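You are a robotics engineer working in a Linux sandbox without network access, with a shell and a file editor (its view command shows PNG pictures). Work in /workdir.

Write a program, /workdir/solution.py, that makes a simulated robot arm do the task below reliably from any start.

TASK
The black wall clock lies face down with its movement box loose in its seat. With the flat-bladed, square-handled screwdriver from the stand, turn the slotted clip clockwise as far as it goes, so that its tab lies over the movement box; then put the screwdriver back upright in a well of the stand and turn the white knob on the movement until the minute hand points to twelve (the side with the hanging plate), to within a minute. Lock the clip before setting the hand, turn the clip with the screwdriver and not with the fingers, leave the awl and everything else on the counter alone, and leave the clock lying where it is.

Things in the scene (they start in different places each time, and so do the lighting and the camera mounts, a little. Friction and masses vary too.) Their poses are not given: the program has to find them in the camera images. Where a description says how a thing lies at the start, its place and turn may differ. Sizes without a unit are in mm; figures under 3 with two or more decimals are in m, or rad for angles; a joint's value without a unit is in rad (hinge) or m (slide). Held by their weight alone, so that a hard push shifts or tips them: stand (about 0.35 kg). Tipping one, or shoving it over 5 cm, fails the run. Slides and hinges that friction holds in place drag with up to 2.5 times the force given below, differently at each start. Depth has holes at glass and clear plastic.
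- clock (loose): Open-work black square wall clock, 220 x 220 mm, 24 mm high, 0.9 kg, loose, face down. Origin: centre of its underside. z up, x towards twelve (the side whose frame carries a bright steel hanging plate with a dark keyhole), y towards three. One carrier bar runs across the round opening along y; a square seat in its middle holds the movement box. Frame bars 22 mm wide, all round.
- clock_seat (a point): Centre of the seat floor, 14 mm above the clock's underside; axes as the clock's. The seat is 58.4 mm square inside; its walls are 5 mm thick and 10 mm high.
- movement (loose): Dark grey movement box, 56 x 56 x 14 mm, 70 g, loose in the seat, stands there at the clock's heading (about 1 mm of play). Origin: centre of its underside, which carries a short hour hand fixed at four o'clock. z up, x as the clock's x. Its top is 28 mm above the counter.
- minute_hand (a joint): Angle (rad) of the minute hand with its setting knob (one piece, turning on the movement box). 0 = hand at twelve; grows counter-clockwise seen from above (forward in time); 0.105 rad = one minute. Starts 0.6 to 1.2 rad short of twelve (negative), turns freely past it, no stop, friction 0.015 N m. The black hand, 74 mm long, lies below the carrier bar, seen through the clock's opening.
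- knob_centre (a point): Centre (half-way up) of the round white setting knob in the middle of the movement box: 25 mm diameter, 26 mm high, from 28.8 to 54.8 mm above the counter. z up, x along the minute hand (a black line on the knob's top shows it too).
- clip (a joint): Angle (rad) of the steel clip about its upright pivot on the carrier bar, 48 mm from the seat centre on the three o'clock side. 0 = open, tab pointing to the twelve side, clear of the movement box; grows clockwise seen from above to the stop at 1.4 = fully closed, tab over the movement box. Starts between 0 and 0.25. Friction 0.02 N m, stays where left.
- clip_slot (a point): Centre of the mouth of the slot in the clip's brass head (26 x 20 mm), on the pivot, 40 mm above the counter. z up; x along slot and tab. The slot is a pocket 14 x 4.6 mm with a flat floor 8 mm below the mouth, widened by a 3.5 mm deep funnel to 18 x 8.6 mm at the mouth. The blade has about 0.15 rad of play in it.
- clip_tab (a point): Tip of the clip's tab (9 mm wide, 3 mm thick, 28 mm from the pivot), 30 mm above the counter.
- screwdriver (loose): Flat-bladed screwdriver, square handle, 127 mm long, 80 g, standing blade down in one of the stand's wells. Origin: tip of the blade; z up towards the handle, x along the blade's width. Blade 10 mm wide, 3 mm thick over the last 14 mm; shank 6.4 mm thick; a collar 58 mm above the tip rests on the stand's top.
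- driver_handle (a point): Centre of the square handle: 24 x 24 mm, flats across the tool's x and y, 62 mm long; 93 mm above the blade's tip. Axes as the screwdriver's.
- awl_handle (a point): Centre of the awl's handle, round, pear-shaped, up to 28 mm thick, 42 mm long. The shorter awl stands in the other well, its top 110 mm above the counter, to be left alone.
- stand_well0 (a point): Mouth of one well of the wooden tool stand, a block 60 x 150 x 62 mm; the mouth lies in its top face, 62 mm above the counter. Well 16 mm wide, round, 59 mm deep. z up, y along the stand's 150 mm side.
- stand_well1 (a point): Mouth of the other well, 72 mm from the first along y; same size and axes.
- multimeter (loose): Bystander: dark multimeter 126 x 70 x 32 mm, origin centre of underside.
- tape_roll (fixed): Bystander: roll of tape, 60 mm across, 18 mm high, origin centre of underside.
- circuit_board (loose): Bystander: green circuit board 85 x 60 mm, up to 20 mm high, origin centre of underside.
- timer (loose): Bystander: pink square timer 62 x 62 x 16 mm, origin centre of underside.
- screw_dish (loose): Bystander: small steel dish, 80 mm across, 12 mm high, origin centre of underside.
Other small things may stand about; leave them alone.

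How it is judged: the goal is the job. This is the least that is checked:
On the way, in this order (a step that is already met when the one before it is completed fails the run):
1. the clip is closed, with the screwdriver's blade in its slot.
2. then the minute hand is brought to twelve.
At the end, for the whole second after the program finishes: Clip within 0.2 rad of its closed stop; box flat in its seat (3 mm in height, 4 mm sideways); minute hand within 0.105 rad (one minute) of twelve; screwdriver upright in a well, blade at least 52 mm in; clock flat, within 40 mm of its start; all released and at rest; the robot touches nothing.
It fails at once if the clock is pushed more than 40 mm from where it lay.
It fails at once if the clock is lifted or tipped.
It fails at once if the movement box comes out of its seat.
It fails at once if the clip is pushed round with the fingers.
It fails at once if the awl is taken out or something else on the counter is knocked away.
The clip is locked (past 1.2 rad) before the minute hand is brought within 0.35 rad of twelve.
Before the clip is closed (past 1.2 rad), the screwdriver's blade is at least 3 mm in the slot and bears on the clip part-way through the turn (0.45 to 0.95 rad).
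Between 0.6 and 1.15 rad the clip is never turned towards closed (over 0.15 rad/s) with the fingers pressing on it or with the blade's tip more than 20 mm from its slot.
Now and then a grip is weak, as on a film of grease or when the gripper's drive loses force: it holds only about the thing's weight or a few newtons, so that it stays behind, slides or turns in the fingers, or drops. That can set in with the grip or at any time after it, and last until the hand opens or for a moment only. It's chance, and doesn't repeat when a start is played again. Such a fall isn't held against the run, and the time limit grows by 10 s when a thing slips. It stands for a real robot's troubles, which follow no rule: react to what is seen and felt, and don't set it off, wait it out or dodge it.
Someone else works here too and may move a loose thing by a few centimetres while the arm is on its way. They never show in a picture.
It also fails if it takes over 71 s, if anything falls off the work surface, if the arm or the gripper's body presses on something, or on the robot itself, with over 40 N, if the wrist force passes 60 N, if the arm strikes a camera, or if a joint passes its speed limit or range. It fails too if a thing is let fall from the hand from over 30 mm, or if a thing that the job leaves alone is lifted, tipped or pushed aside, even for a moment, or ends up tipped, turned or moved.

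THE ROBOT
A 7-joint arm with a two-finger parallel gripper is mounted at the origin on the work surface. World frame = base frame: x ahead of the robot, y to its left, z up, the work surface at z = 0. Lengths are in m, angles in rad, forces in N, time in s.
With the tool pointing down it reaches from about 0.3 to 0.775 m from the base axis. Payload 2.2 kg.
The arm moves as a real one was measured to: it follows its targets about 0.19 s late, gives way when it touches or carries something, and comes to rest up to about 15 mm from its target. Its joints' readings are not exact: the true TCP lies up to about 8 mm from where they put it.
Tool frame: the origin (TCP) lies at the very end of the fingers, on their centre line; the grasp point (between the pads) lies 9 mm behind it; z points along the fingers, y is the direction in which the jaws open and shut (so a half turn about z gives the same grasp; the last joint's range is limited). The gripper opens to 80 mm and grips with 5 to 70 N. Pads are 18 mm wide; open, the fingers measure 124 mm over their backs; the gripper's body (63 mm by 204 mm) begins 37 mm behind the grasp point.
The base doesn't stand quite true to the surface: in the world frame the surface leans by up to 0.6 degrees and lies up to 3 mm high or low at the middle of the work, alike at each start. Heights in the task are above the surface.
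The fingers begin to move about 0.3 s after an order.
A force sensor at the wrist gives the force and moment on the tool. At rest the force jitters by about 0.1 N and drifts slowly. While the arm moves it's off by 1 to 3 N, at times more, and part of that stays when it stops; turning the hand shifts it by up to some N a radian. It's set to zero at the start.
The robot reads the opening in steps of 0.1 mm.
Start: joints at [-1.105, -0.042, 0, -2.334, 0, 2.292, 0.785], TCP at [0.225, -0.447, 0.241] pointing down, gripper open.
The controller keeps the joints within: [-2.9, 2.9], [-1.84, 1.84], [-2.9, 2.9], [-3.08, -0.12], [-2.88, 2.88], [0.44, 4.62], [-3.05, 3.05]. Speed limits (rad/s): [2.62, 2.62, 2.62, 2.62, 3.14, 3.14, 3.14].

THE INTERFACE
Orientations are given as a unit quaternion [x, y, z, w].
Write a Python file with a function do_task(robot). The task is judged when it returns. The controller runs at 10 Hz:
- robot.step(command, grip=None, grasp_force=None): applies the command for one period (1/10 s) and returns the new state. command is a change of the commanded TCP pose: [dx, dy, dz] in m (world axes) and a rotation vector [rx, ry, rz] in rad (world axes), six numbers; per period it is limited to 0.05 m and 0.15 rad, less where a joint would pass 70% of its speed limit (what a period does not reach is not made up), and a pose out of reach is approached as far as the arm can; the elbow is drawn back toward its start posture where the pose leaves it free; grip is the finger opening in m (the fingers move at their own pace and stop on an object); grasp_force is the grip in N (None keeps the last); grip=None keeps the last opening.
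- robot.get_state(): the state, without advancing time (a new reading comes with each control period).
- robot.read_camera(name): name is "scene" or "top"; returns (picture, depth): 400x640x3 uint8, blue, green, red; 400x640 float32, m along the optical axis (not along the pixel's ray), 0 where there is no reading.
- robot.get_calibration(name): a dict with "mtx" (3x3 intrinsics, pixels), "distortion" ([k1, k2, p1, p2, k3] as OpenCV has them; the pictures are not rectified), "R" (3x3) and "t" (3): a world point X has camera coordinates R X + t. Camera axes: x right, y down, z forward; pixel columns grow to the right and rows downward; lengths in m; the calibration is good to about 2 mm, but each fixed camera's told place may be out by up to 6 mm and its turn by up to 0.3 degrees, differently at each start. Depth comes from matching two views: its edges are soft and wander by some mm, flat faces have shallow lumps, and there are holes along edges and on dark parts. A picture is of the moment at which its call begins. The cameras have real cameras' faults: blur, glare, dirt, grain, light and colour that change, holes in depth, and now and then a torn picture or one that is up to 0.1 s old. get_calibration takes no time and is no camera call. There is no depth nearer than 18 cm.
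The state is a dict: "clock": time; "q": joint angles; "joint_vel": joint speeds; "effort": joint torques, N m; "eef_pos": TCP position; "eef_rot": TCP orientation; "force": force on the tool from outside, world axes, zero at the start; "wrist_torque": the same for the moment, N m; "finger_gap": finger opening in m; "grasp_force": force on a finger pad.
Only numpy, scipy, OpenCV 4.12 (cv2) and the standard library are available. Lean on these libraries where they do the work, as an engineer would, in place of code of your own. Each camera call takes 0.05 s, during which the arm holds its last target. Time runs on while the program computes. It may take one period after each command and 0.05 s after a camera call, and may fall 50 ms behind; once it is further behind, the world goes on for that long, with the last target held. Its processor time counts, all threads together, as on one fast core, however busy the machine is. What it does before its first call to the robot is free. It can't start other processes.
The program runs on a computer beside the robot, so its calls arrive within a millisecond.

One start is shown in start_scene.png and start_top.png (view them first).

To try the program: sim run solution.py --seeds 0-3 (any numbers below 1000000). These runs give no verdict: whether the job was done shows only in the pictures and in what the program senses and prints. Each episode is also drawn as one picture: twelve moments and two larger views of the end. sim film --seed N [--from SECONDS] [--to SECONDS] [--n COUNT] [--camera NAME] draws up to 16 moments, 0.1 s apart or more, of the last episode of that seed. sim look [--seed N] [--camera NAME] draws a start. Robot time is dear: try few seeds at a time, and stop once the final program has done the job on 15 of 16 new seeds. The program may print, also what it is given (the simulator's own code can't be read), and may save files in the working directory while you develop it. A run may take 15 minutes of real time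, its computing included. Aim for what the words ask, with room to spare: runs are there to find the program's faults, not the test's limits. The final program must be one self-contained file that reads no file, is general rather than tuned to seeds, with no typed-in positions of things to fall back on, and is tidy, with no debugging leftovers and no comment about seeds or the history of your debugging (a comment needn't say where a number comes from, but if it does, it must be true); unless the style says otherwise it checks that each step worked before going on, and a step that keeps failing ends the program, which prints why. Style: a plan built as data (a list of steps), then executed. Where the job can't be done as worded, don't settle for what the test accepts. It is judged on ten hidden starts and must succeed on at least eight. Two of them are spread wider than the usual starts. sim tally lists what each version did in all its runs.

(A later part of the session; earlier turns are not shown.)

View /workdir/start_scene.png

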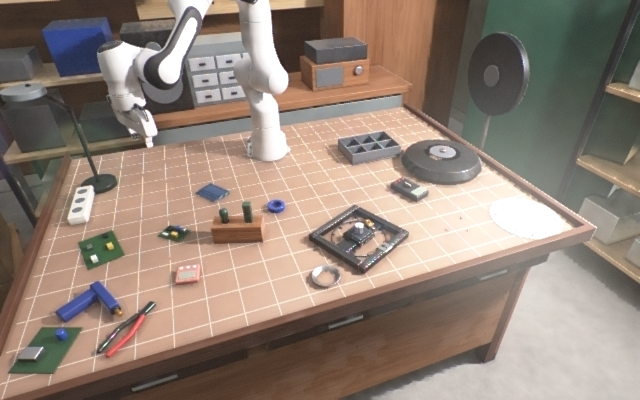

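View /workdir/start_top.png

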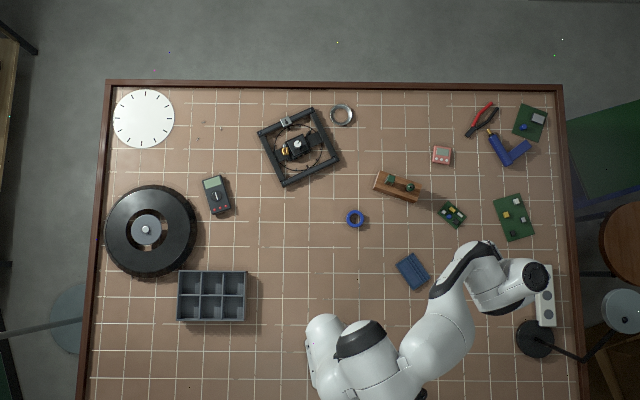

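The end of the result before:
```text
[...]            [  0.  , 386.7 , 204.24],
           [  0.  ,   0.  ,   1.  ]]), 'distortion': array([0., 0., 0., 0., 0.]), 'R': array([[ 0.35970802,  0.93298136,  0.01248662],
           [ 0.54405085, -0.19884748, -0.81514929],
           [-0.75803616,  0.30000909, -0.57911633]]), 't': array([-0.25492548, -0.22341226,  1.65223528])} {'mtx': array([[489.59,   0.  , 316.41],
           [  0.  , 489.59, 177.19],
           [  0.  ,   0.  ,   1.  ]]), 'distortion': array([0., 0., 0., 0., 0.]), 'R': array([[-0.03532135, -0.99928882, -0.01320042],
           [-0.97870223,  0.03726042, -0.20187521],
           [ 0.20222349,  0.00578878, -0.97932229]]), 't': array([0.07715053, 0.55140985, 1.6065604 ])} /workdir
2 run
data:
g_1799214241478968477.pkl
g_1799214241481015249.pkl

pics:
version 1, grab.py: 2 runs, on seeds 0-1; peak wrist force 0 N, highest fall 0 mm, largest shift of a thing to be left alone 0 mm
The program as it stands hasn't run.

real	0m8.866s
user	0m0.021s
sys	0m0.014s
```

```bash
cd /workdir; rm data/*; cat > grab.py <<'E'
import numpy as np, pickle, os, time
def do_task(robot):
    d={'state':robot.get_state()}
    for n in ('scene','top'):
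        d[n+'_cal']=robot.get_calibration(n)
        d[n]=[robot.read_camera(n) for _ in range(8)]
    f='data/tmp_%d.pkl'%time.time_ns()
    pickle.dump(d,open(f,'wb')); print('FILE',f)
E
cat > run.sh <<'E'
#!/bin/bash
# run.sh prog seeds prefix
sim run $1 --seeds $2 > last.log
awk -v p=$3 '/^seed /{s=$2; sub(":","",s)} /FILE/{system("mv " $2 " data/" p "_" s ".pkl")}' last.log
grep -v FILE last.log
E
chmod +x run.sh; ./run.sh grab.py 0-11 g >/dev/null; ls data pics
cat > v.py <<'E'
import pickle,numpy as np,cv2
for n in ('top','scene'):
    ims=[pickle.load(open(f'data/g_{s}.pkl','rb'))[n][0][0] for s in range(12)]
    cv2.imwrite(f'all_{n}.png',np.vstack([np.hstack(ims[i:i+3]) for i in range(0,12,3)]))
E
python3 v.py
```

View /workdir/all_top.png

View /workdir/all_scene.png

```text
data:
g_0.pkl
g_1.pkl
g_10.pkl
g_11.pkl
g_2.pkl
g_3.pkl
g_4.pkl
g_5.pkl
g_6.pkl
g_7.pkl
g_8.pkl
g_9.pkl

pics:
```

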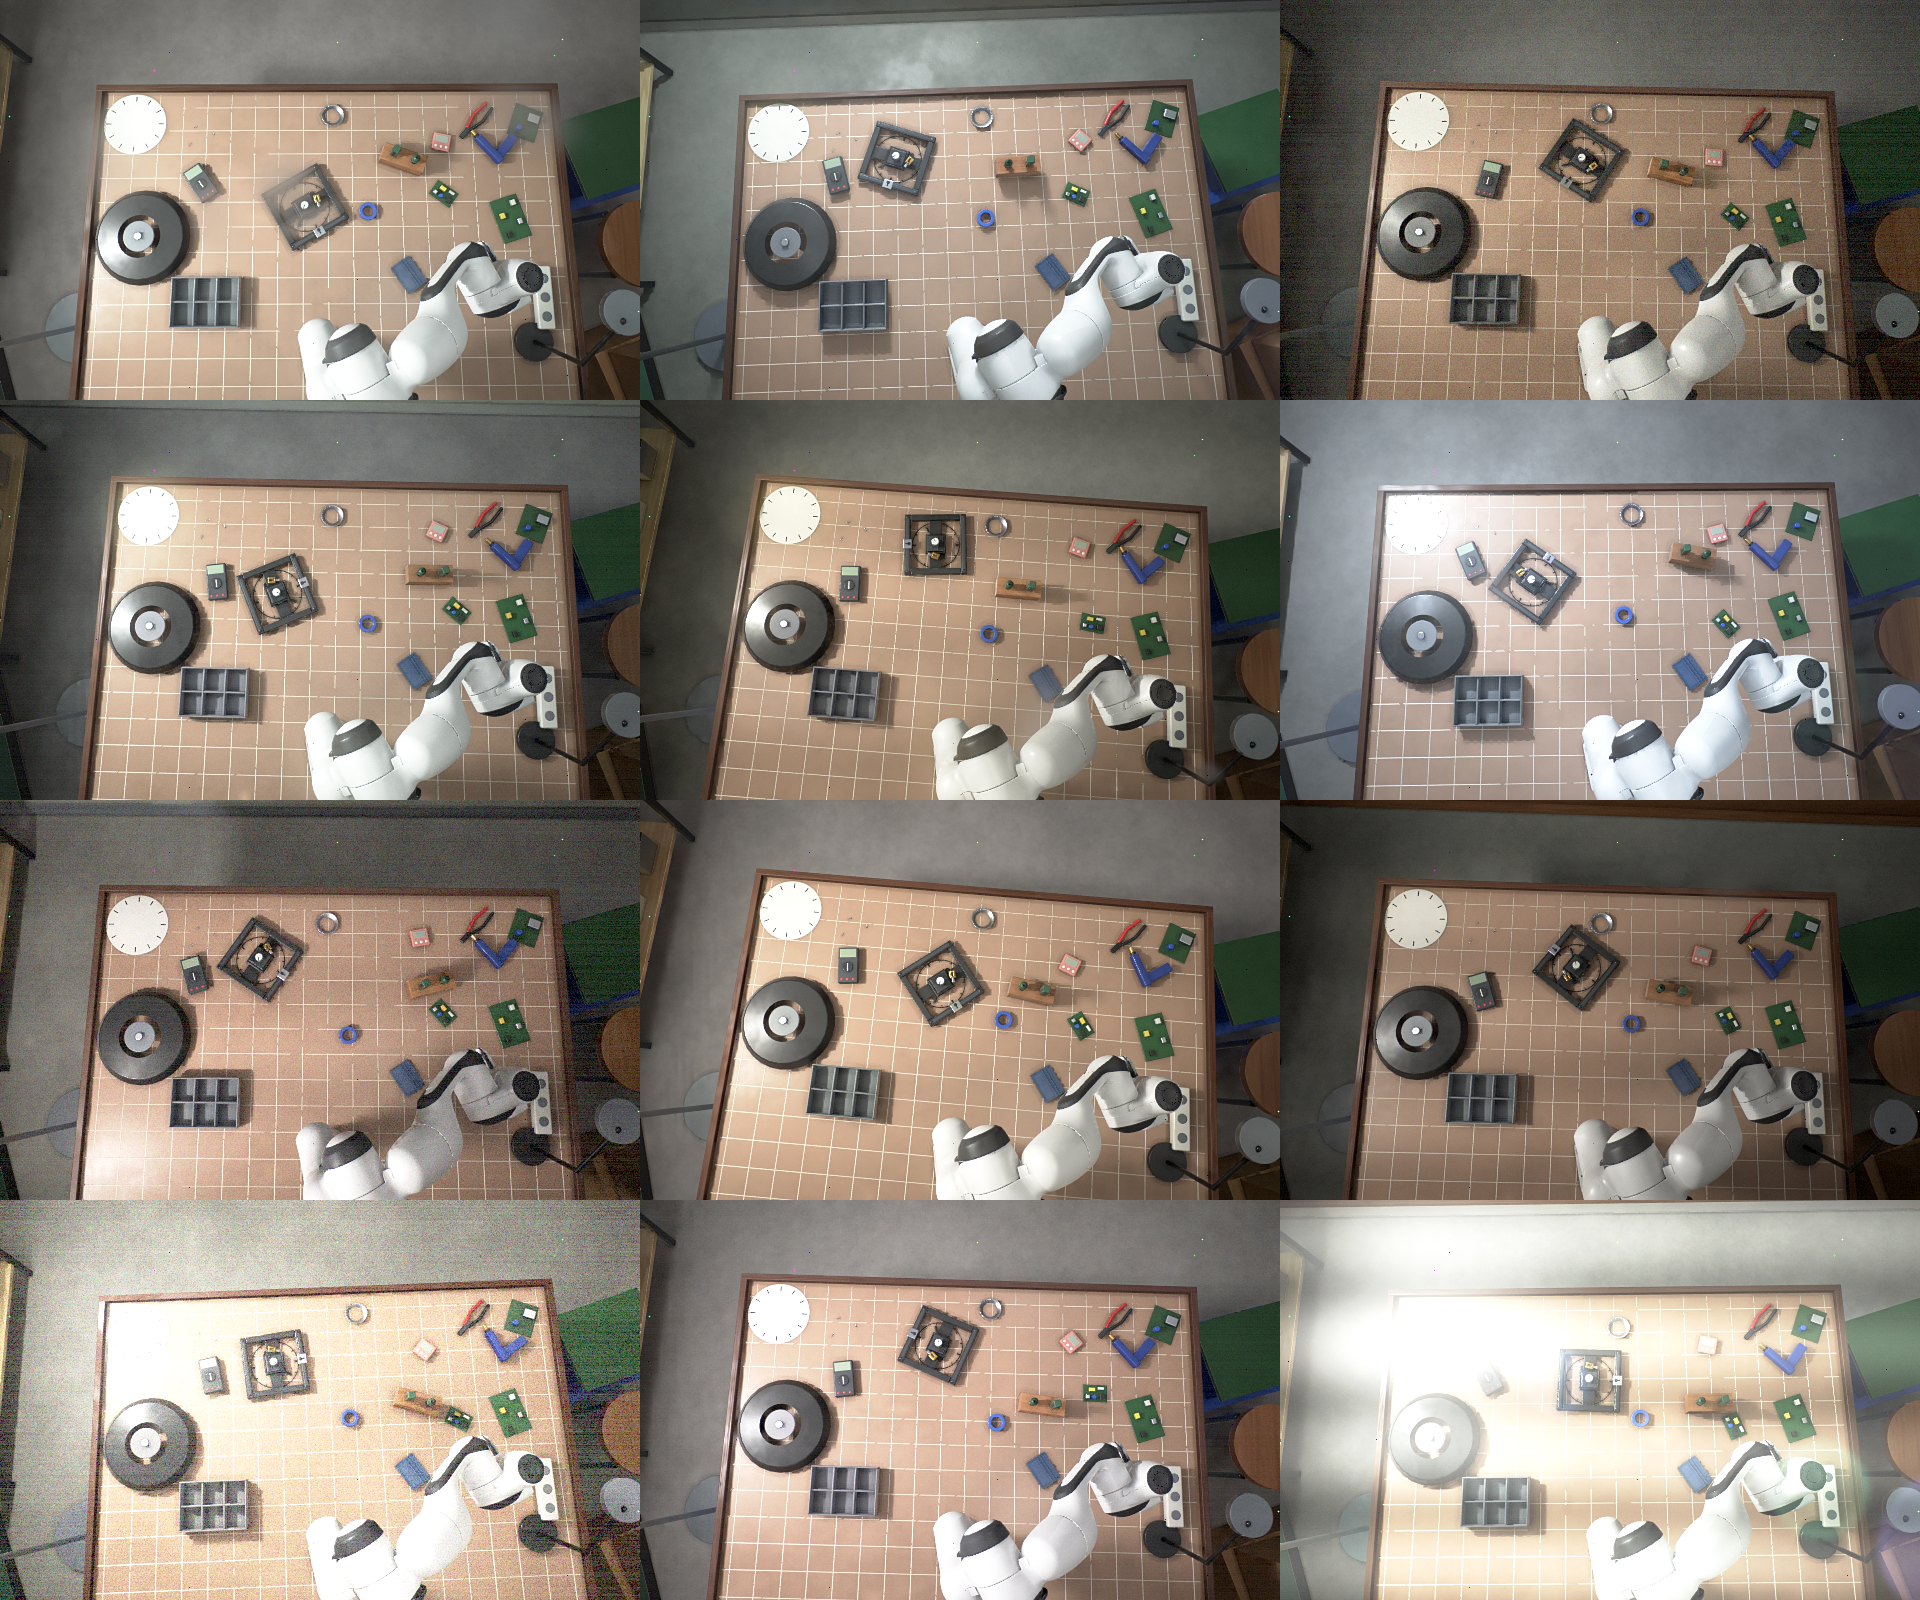

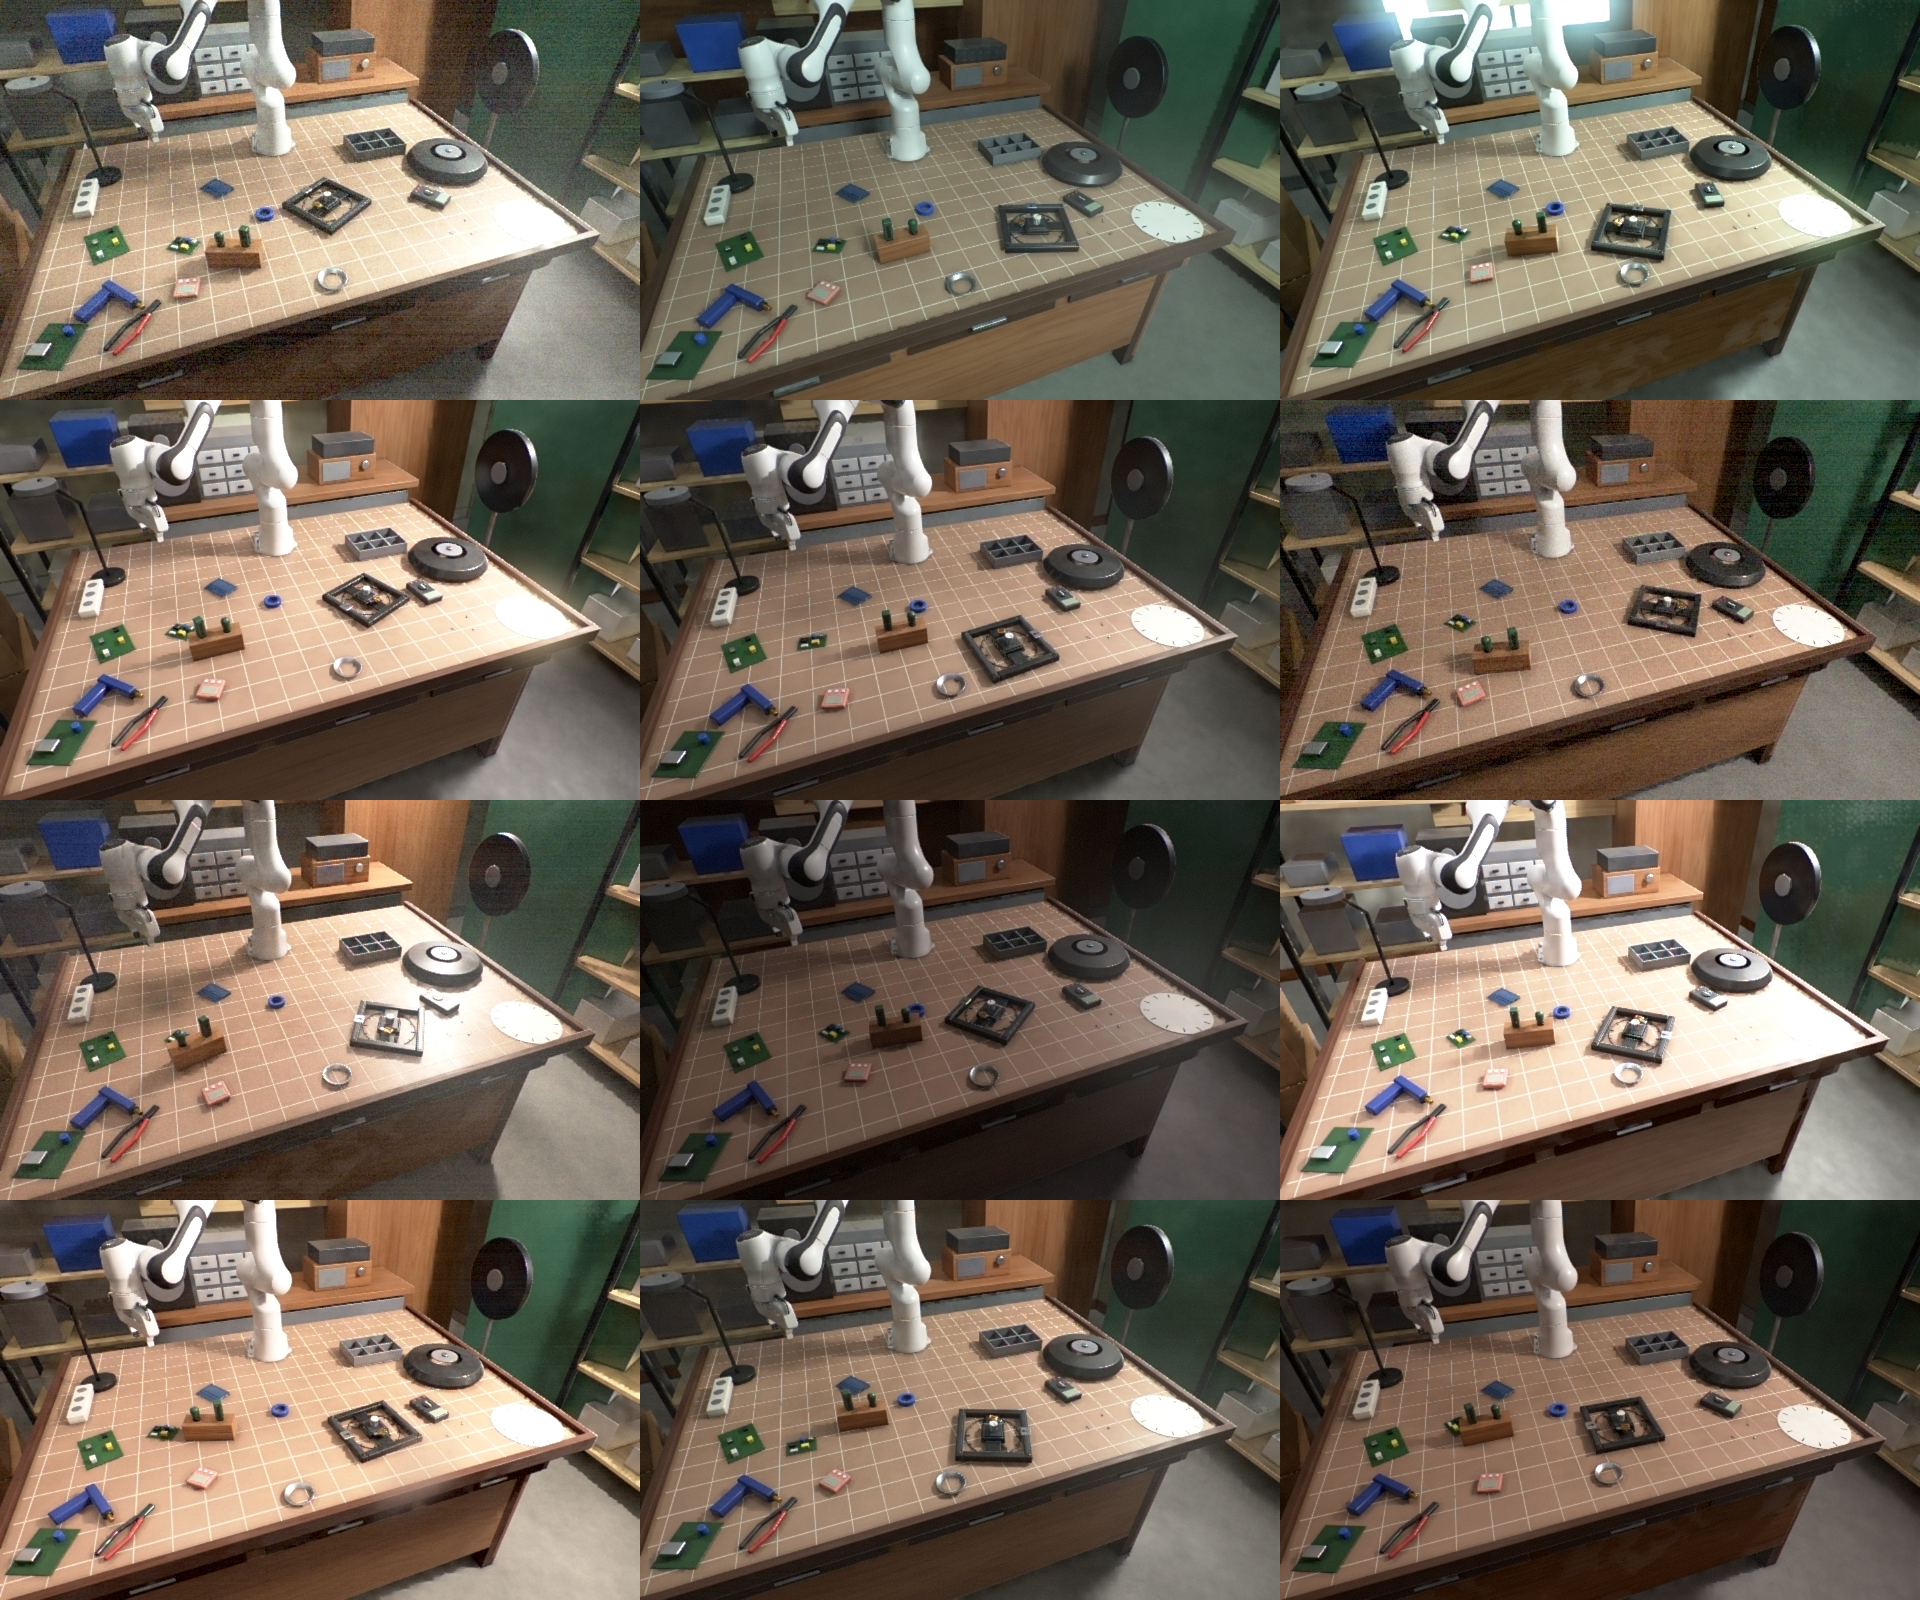

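```bash
cd /workdir; cat > u.py <<'E'
import pickle,numpy as np,cv2
def load(s,p='g'): return pickle.load(open(f'data/{p}_{s}.pkl','rb'))
def cloud(dep,cal):
    K=cal['mtx'];v,u=np.mgrid[:400,:640]
    P=np.stack([(u-K[0,2])/K[0,0]*dep,(v-K[1,2])/K[1,1]*dep,dep],-1)
    return (P-cal['t'])@cal['R']
def avg(fr):
    im=np.mean([f[0] for f in fr],0); D=np.array([f[1] for f in fr]); n=(D>0).sum(0)
    return im, D.sum(0)/np.maximum(n,1)
def grid(ims,n):
    ims=list(ims)
    while len(ims)%n: ims.append(np.zeros_like(ims[0]))
    return np.vstack([np.hstack(ims[i:i+n]) for i in range(0,len(ims),n)])
E
cat > v.py <<'E'
from u import *
ct={0:((305,206),(402,158),(326,205),(234,248)),1:((258,158),(378,165),(397,226),(260,242)),4:((296,143),(380,188),(369,246),(261,232)),11:((310,180),(428,204),(338,222),(206,224))}
rows=[];rows2=[]
for s,cs in ct.items():
    d=load(s)
    for i,(n,c) in enumerate(zip(('top','top','scene','scene'),cs)):
        im,dep=avg(d[n]); z=cloud(dep,d[n+'_cal'])[...,2]
        r=50 if i%2==0 else 33
        sl=np.s_[c[1]-r:c[1]+r,c[0]-r:c[0]+r]
        zz=cv2.applyColorMap(np.clip((z[sl]+.01)/(.07 if i%2==0 else .15)*255,0,255).astype('u1'),cv2.COLORMAP_TURBO); zz[dep[sl]==0]=0
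        (rows if i%2==0 else rows2).extend([cv2.resize(im[sl].astype('u1'),(500,500),interpolation=cv2.INTER_CUBIC),cv2.resize(zz,(500,500),interpolation=0)])
    print([-d[n+'_cal']['R'].T@d[n+'_cal']['t'] for n in('top','scene')])
cv2.imwrite('a.png',grid(rows,4));cv2.imwrite('b.png',grid(rows2,4))
E
python3 v.py; sim look --seed 1 --camera foo; sim look --seed 1
```

View /workdir/a.png

View /workdir/b.png

```text
[array([0.23503912, 0.03675855, 1.66459664]), array([ 1.46285918, -0.28100418,  0.81635858])]
[array([0.21750686, 0.04724988, 1.68567481]), array([ 1.46570046, -0.30226985,  0.77790525])]
[array([0.21855873, 0.034134  , 1.68901445]), array([ 1.47897921, -0.26515393,  0.80312415])]
[array([0.22445533, 0.03906655, 1.69620657]), array([ 1.45761433, -0.26452767,  0.80144915])]
picture: /workdir/pics/look_2.png
refused: cameras: scene, top
```

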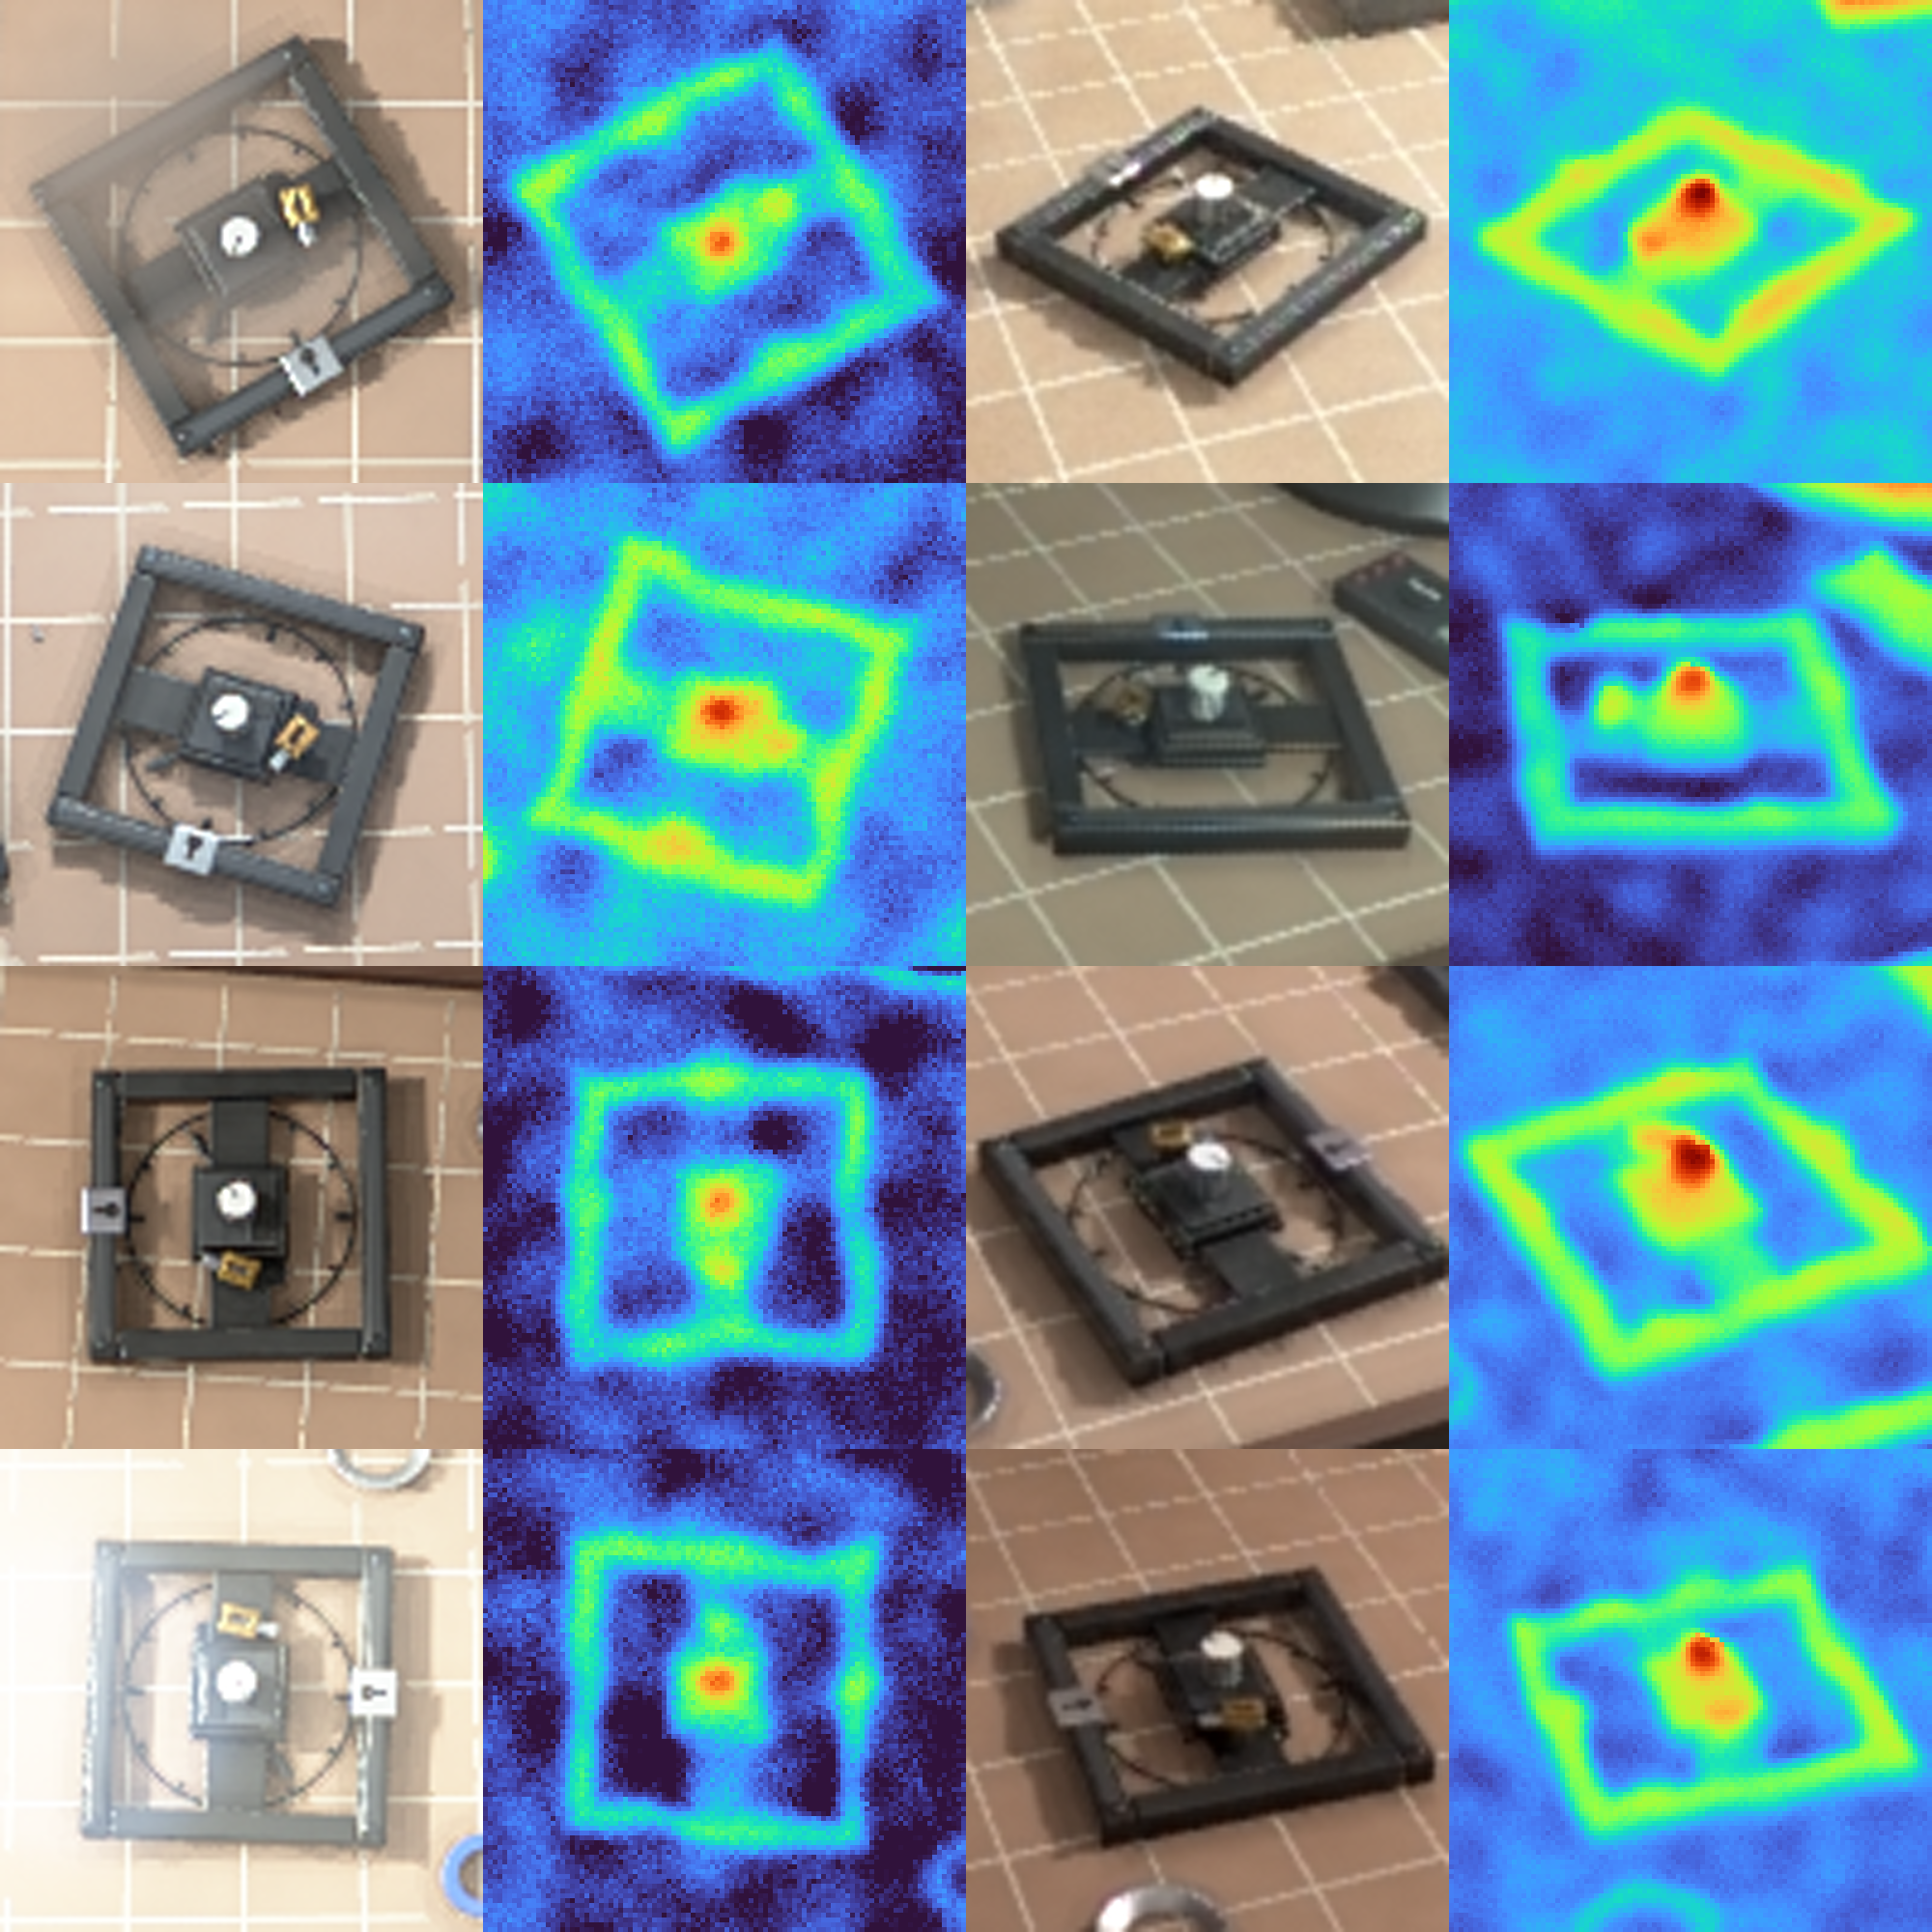

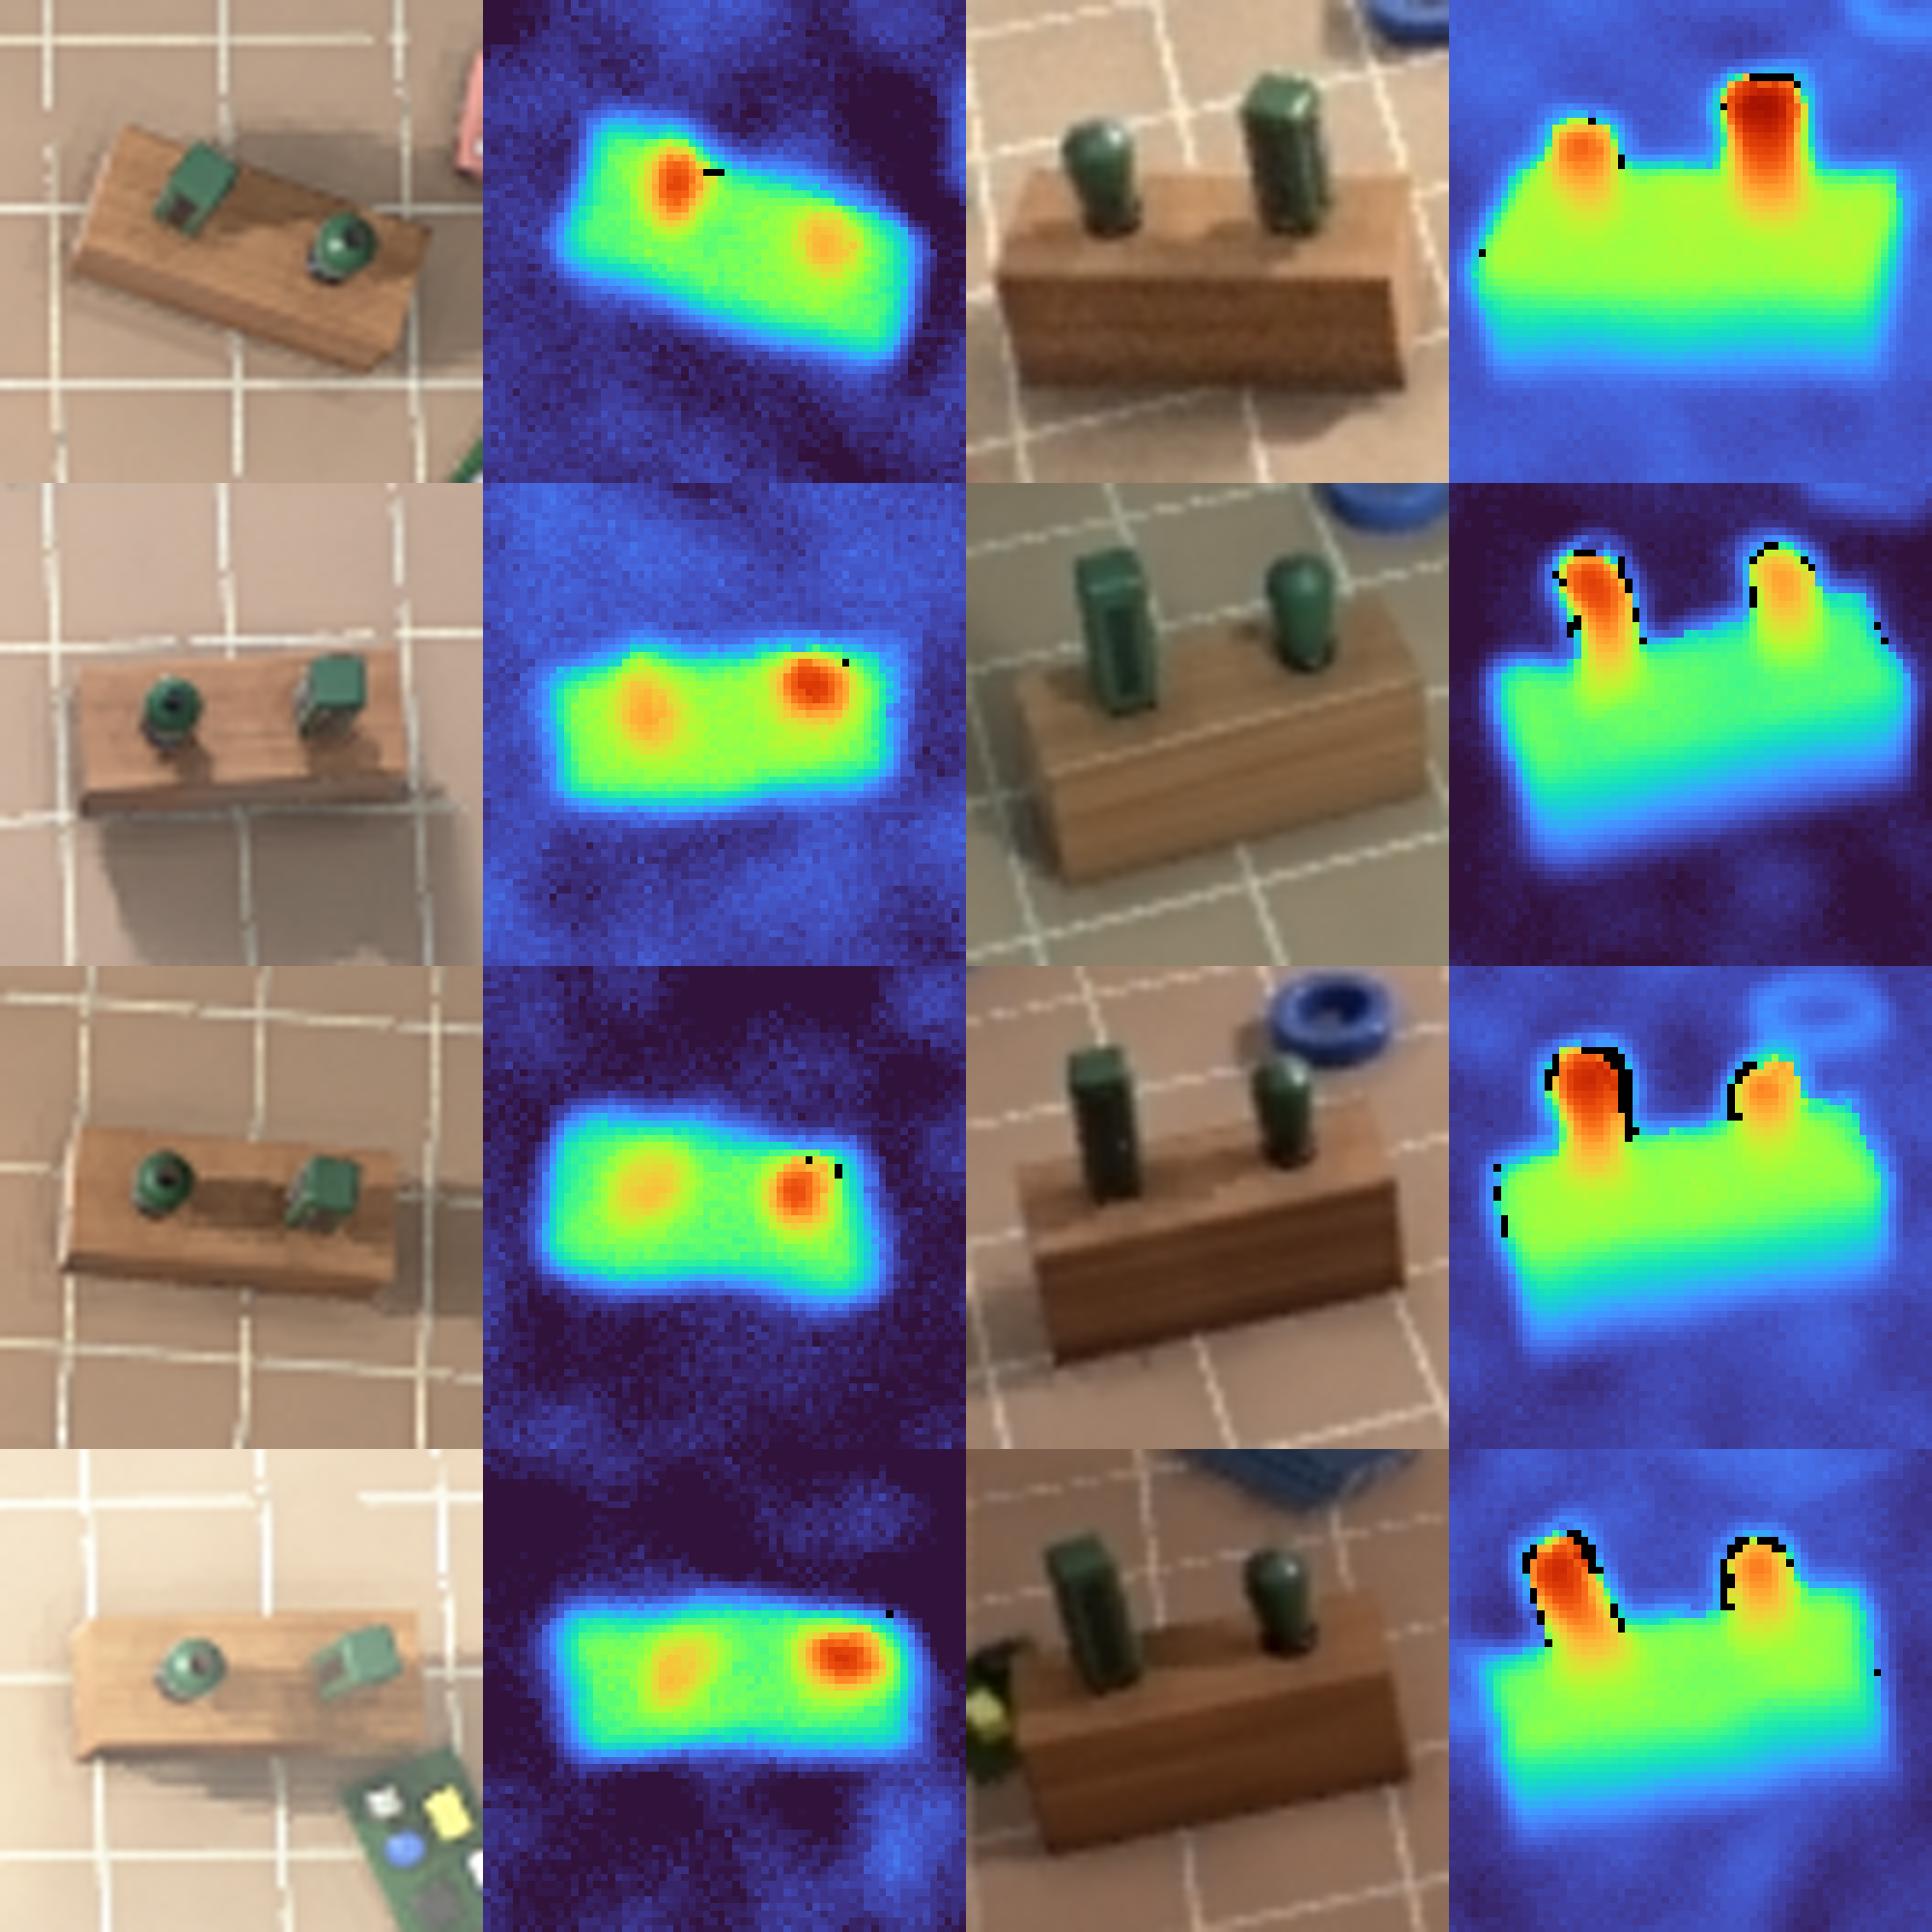

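View /workdir/pics/look_2.png

```bash
cd /workdir; cat > v.py <<'E'
from u import *
ims=[]
for s,c in ((1,(258,158)),(9,(278,165))):
    d=load(s)
    for f in d['top'][:6]:
        ims.append(cv2.resize(f[0][c[1]-40:c[1]+40,c[0]-40:c[0]+40],(480,480),interpolation=0))
cv2.imwrite('a.png',grid(ims,3))
for s in range(12):
    d=load(s)
    for n in('top','scene'):
        g=[cv2.cvtColor(f[0],6).astype('f4') for f in d[n]]
        print(s,n,[int(x.mean()) for x in g],np.round([cv2.phaseCorrelate(g[0],x)[0] for x in g[1:5]],2).ravel(), d[n+'_cal']['distortion'].any())
E
python3 v.py
```

View /workdir/a.png

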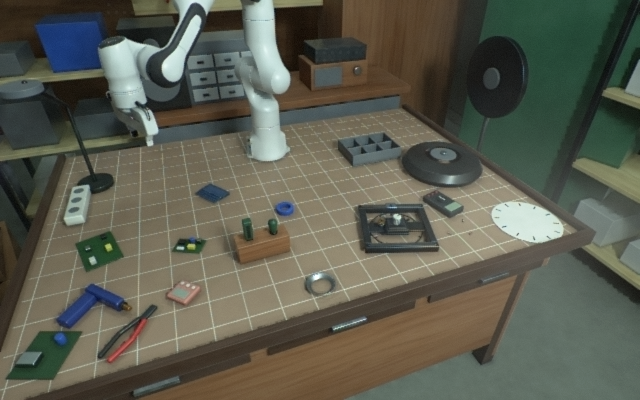

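```text
0 top [134, 134, 134, 134, 134, 134, 134, 135] [-0.   -0.   -0.    0.01 -0.01 -0.    0.   -0.  ] False
0 scene [123, 122, 123, 121, 125, 123, 126, 124] [-0.01 -0.    0.    0.01  0.01  0.01  0.01  0.  ] False
1 top [127, 127, 127, 127, 127, 127, 127, 127] [-0.   -0.    0.    0.   -0.    0.01  0.    0.01] False
1 scene [91, 90, 91, 91, 91, 91, 90, 91] [-0.   -0.   -0.   -0.   -0.01 -0.   -0.    0.  ] False
2 top [101, 102, 101, 101, 101, 101, 102, 101] [ 0.   -0.01 -0.01 -0.02  0.   -0.01  0.   -0.  ] False
2 scene [108, 107, 107, 108, 107, 107, 107, 107] [ 0.    0.    0.   -0.01  0.01 -0.01  0.   -0.01] False
3 top [123, 123, 123, 123, 123, 123, 122, 124] [-0.01 -0.   -0.   -0.01 -0.   -0.   -0.   -0.01] False
3 scene [115, 114, 114, 115, 114, 115, 114, 114] [-0.  0.  0. -0. -0.  0. -0. -0.] False
4 top [109, 111, 108, 109, 110, 109, 110, 110] [ 0.   -0.    0.   -0.01  0.   -0.    0.   -0.01] False
4 scene [86, 88, 86, 87, 86, 86, 88, 86] [-0.   -0.01  0.    0.    0.    0.   -0.01 -0.  ] False
5 top [144, 144, 144, 144, 144, 144, 144, 144] [-0.  0.  0.  0.  0.  0.  0.  0.] False
5 scene [93, 93, 93, 93, 94, 93, 93, 93] [-0.02  0.02 -0.02  0.01 -0.    0.01 -0.01 -0.01] False
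6 top [116, 113, 115, 113, 114, 115, 113, 115] [ 0.01 -0.    0.01 -0.01  0.   -0.01  0.01  0.  ] False
6 scene [115, 115, 115, 115, 115, 115, 115, 115] [-0.02 -0.   -0.02 -0.01 -0.02 -0.01 -0.01  0.01] False
7 top [129, 128, 129, 127, 129, 128, 129, 129] [ 0.   -0.01  0.   -0.01 -0.   -0.    0.   -0.01] False
7 scene [56, 56, 56, 56, 56, 56, 56, 56] [-0.   -0.01  0.01 -0.    0.   -0.   -0.   -0.01] False
8 top [82, 83, 83, 81, 84, 83, 83, 84] [-0.    0.   -0.   -0.01  0.   -0.   -0.01  0.  ] False
8 scene [132, 132, 132, 132, 132, 132, 132, 132] [ 0.  0.  0.  0. -0. -0. -0.  0.] False
9 top [182, 182, 182, 182, 183, 182, 183, 182] [ 0.01  0.    0.01  0.01 -0.02  0.01  0.   -0.  ] False
9 scene [125, 125, 125, 125, 125, 125, 125, 125] [0.   0.   0.   0.01 0.01 0.   0.   0.01] False
10 top [139, 139, 139, 139, 138, 139, 139, 140] [-0.    0.    0.   -0.   -0.01 -0.   -0.01  0.  ] False
10 scene [94, 94, 94, 94, 94, 94, 94, 94] [-0.    0.    0.   -0.01 -0.    0.   -0.01 -0.  ] False
11 top [200, 194, 197, 199, 191, 199, 191, 194] [-0.03 -0.02 -0.01  0.   -0.   -0.01 -0.04  0.01] False
11 scene [73, 73, 73, 73, 73, 73, 73, 73] [-0.   -0.   -0.01  0.01 -0.    0.01  0.01  0.  ] False
```

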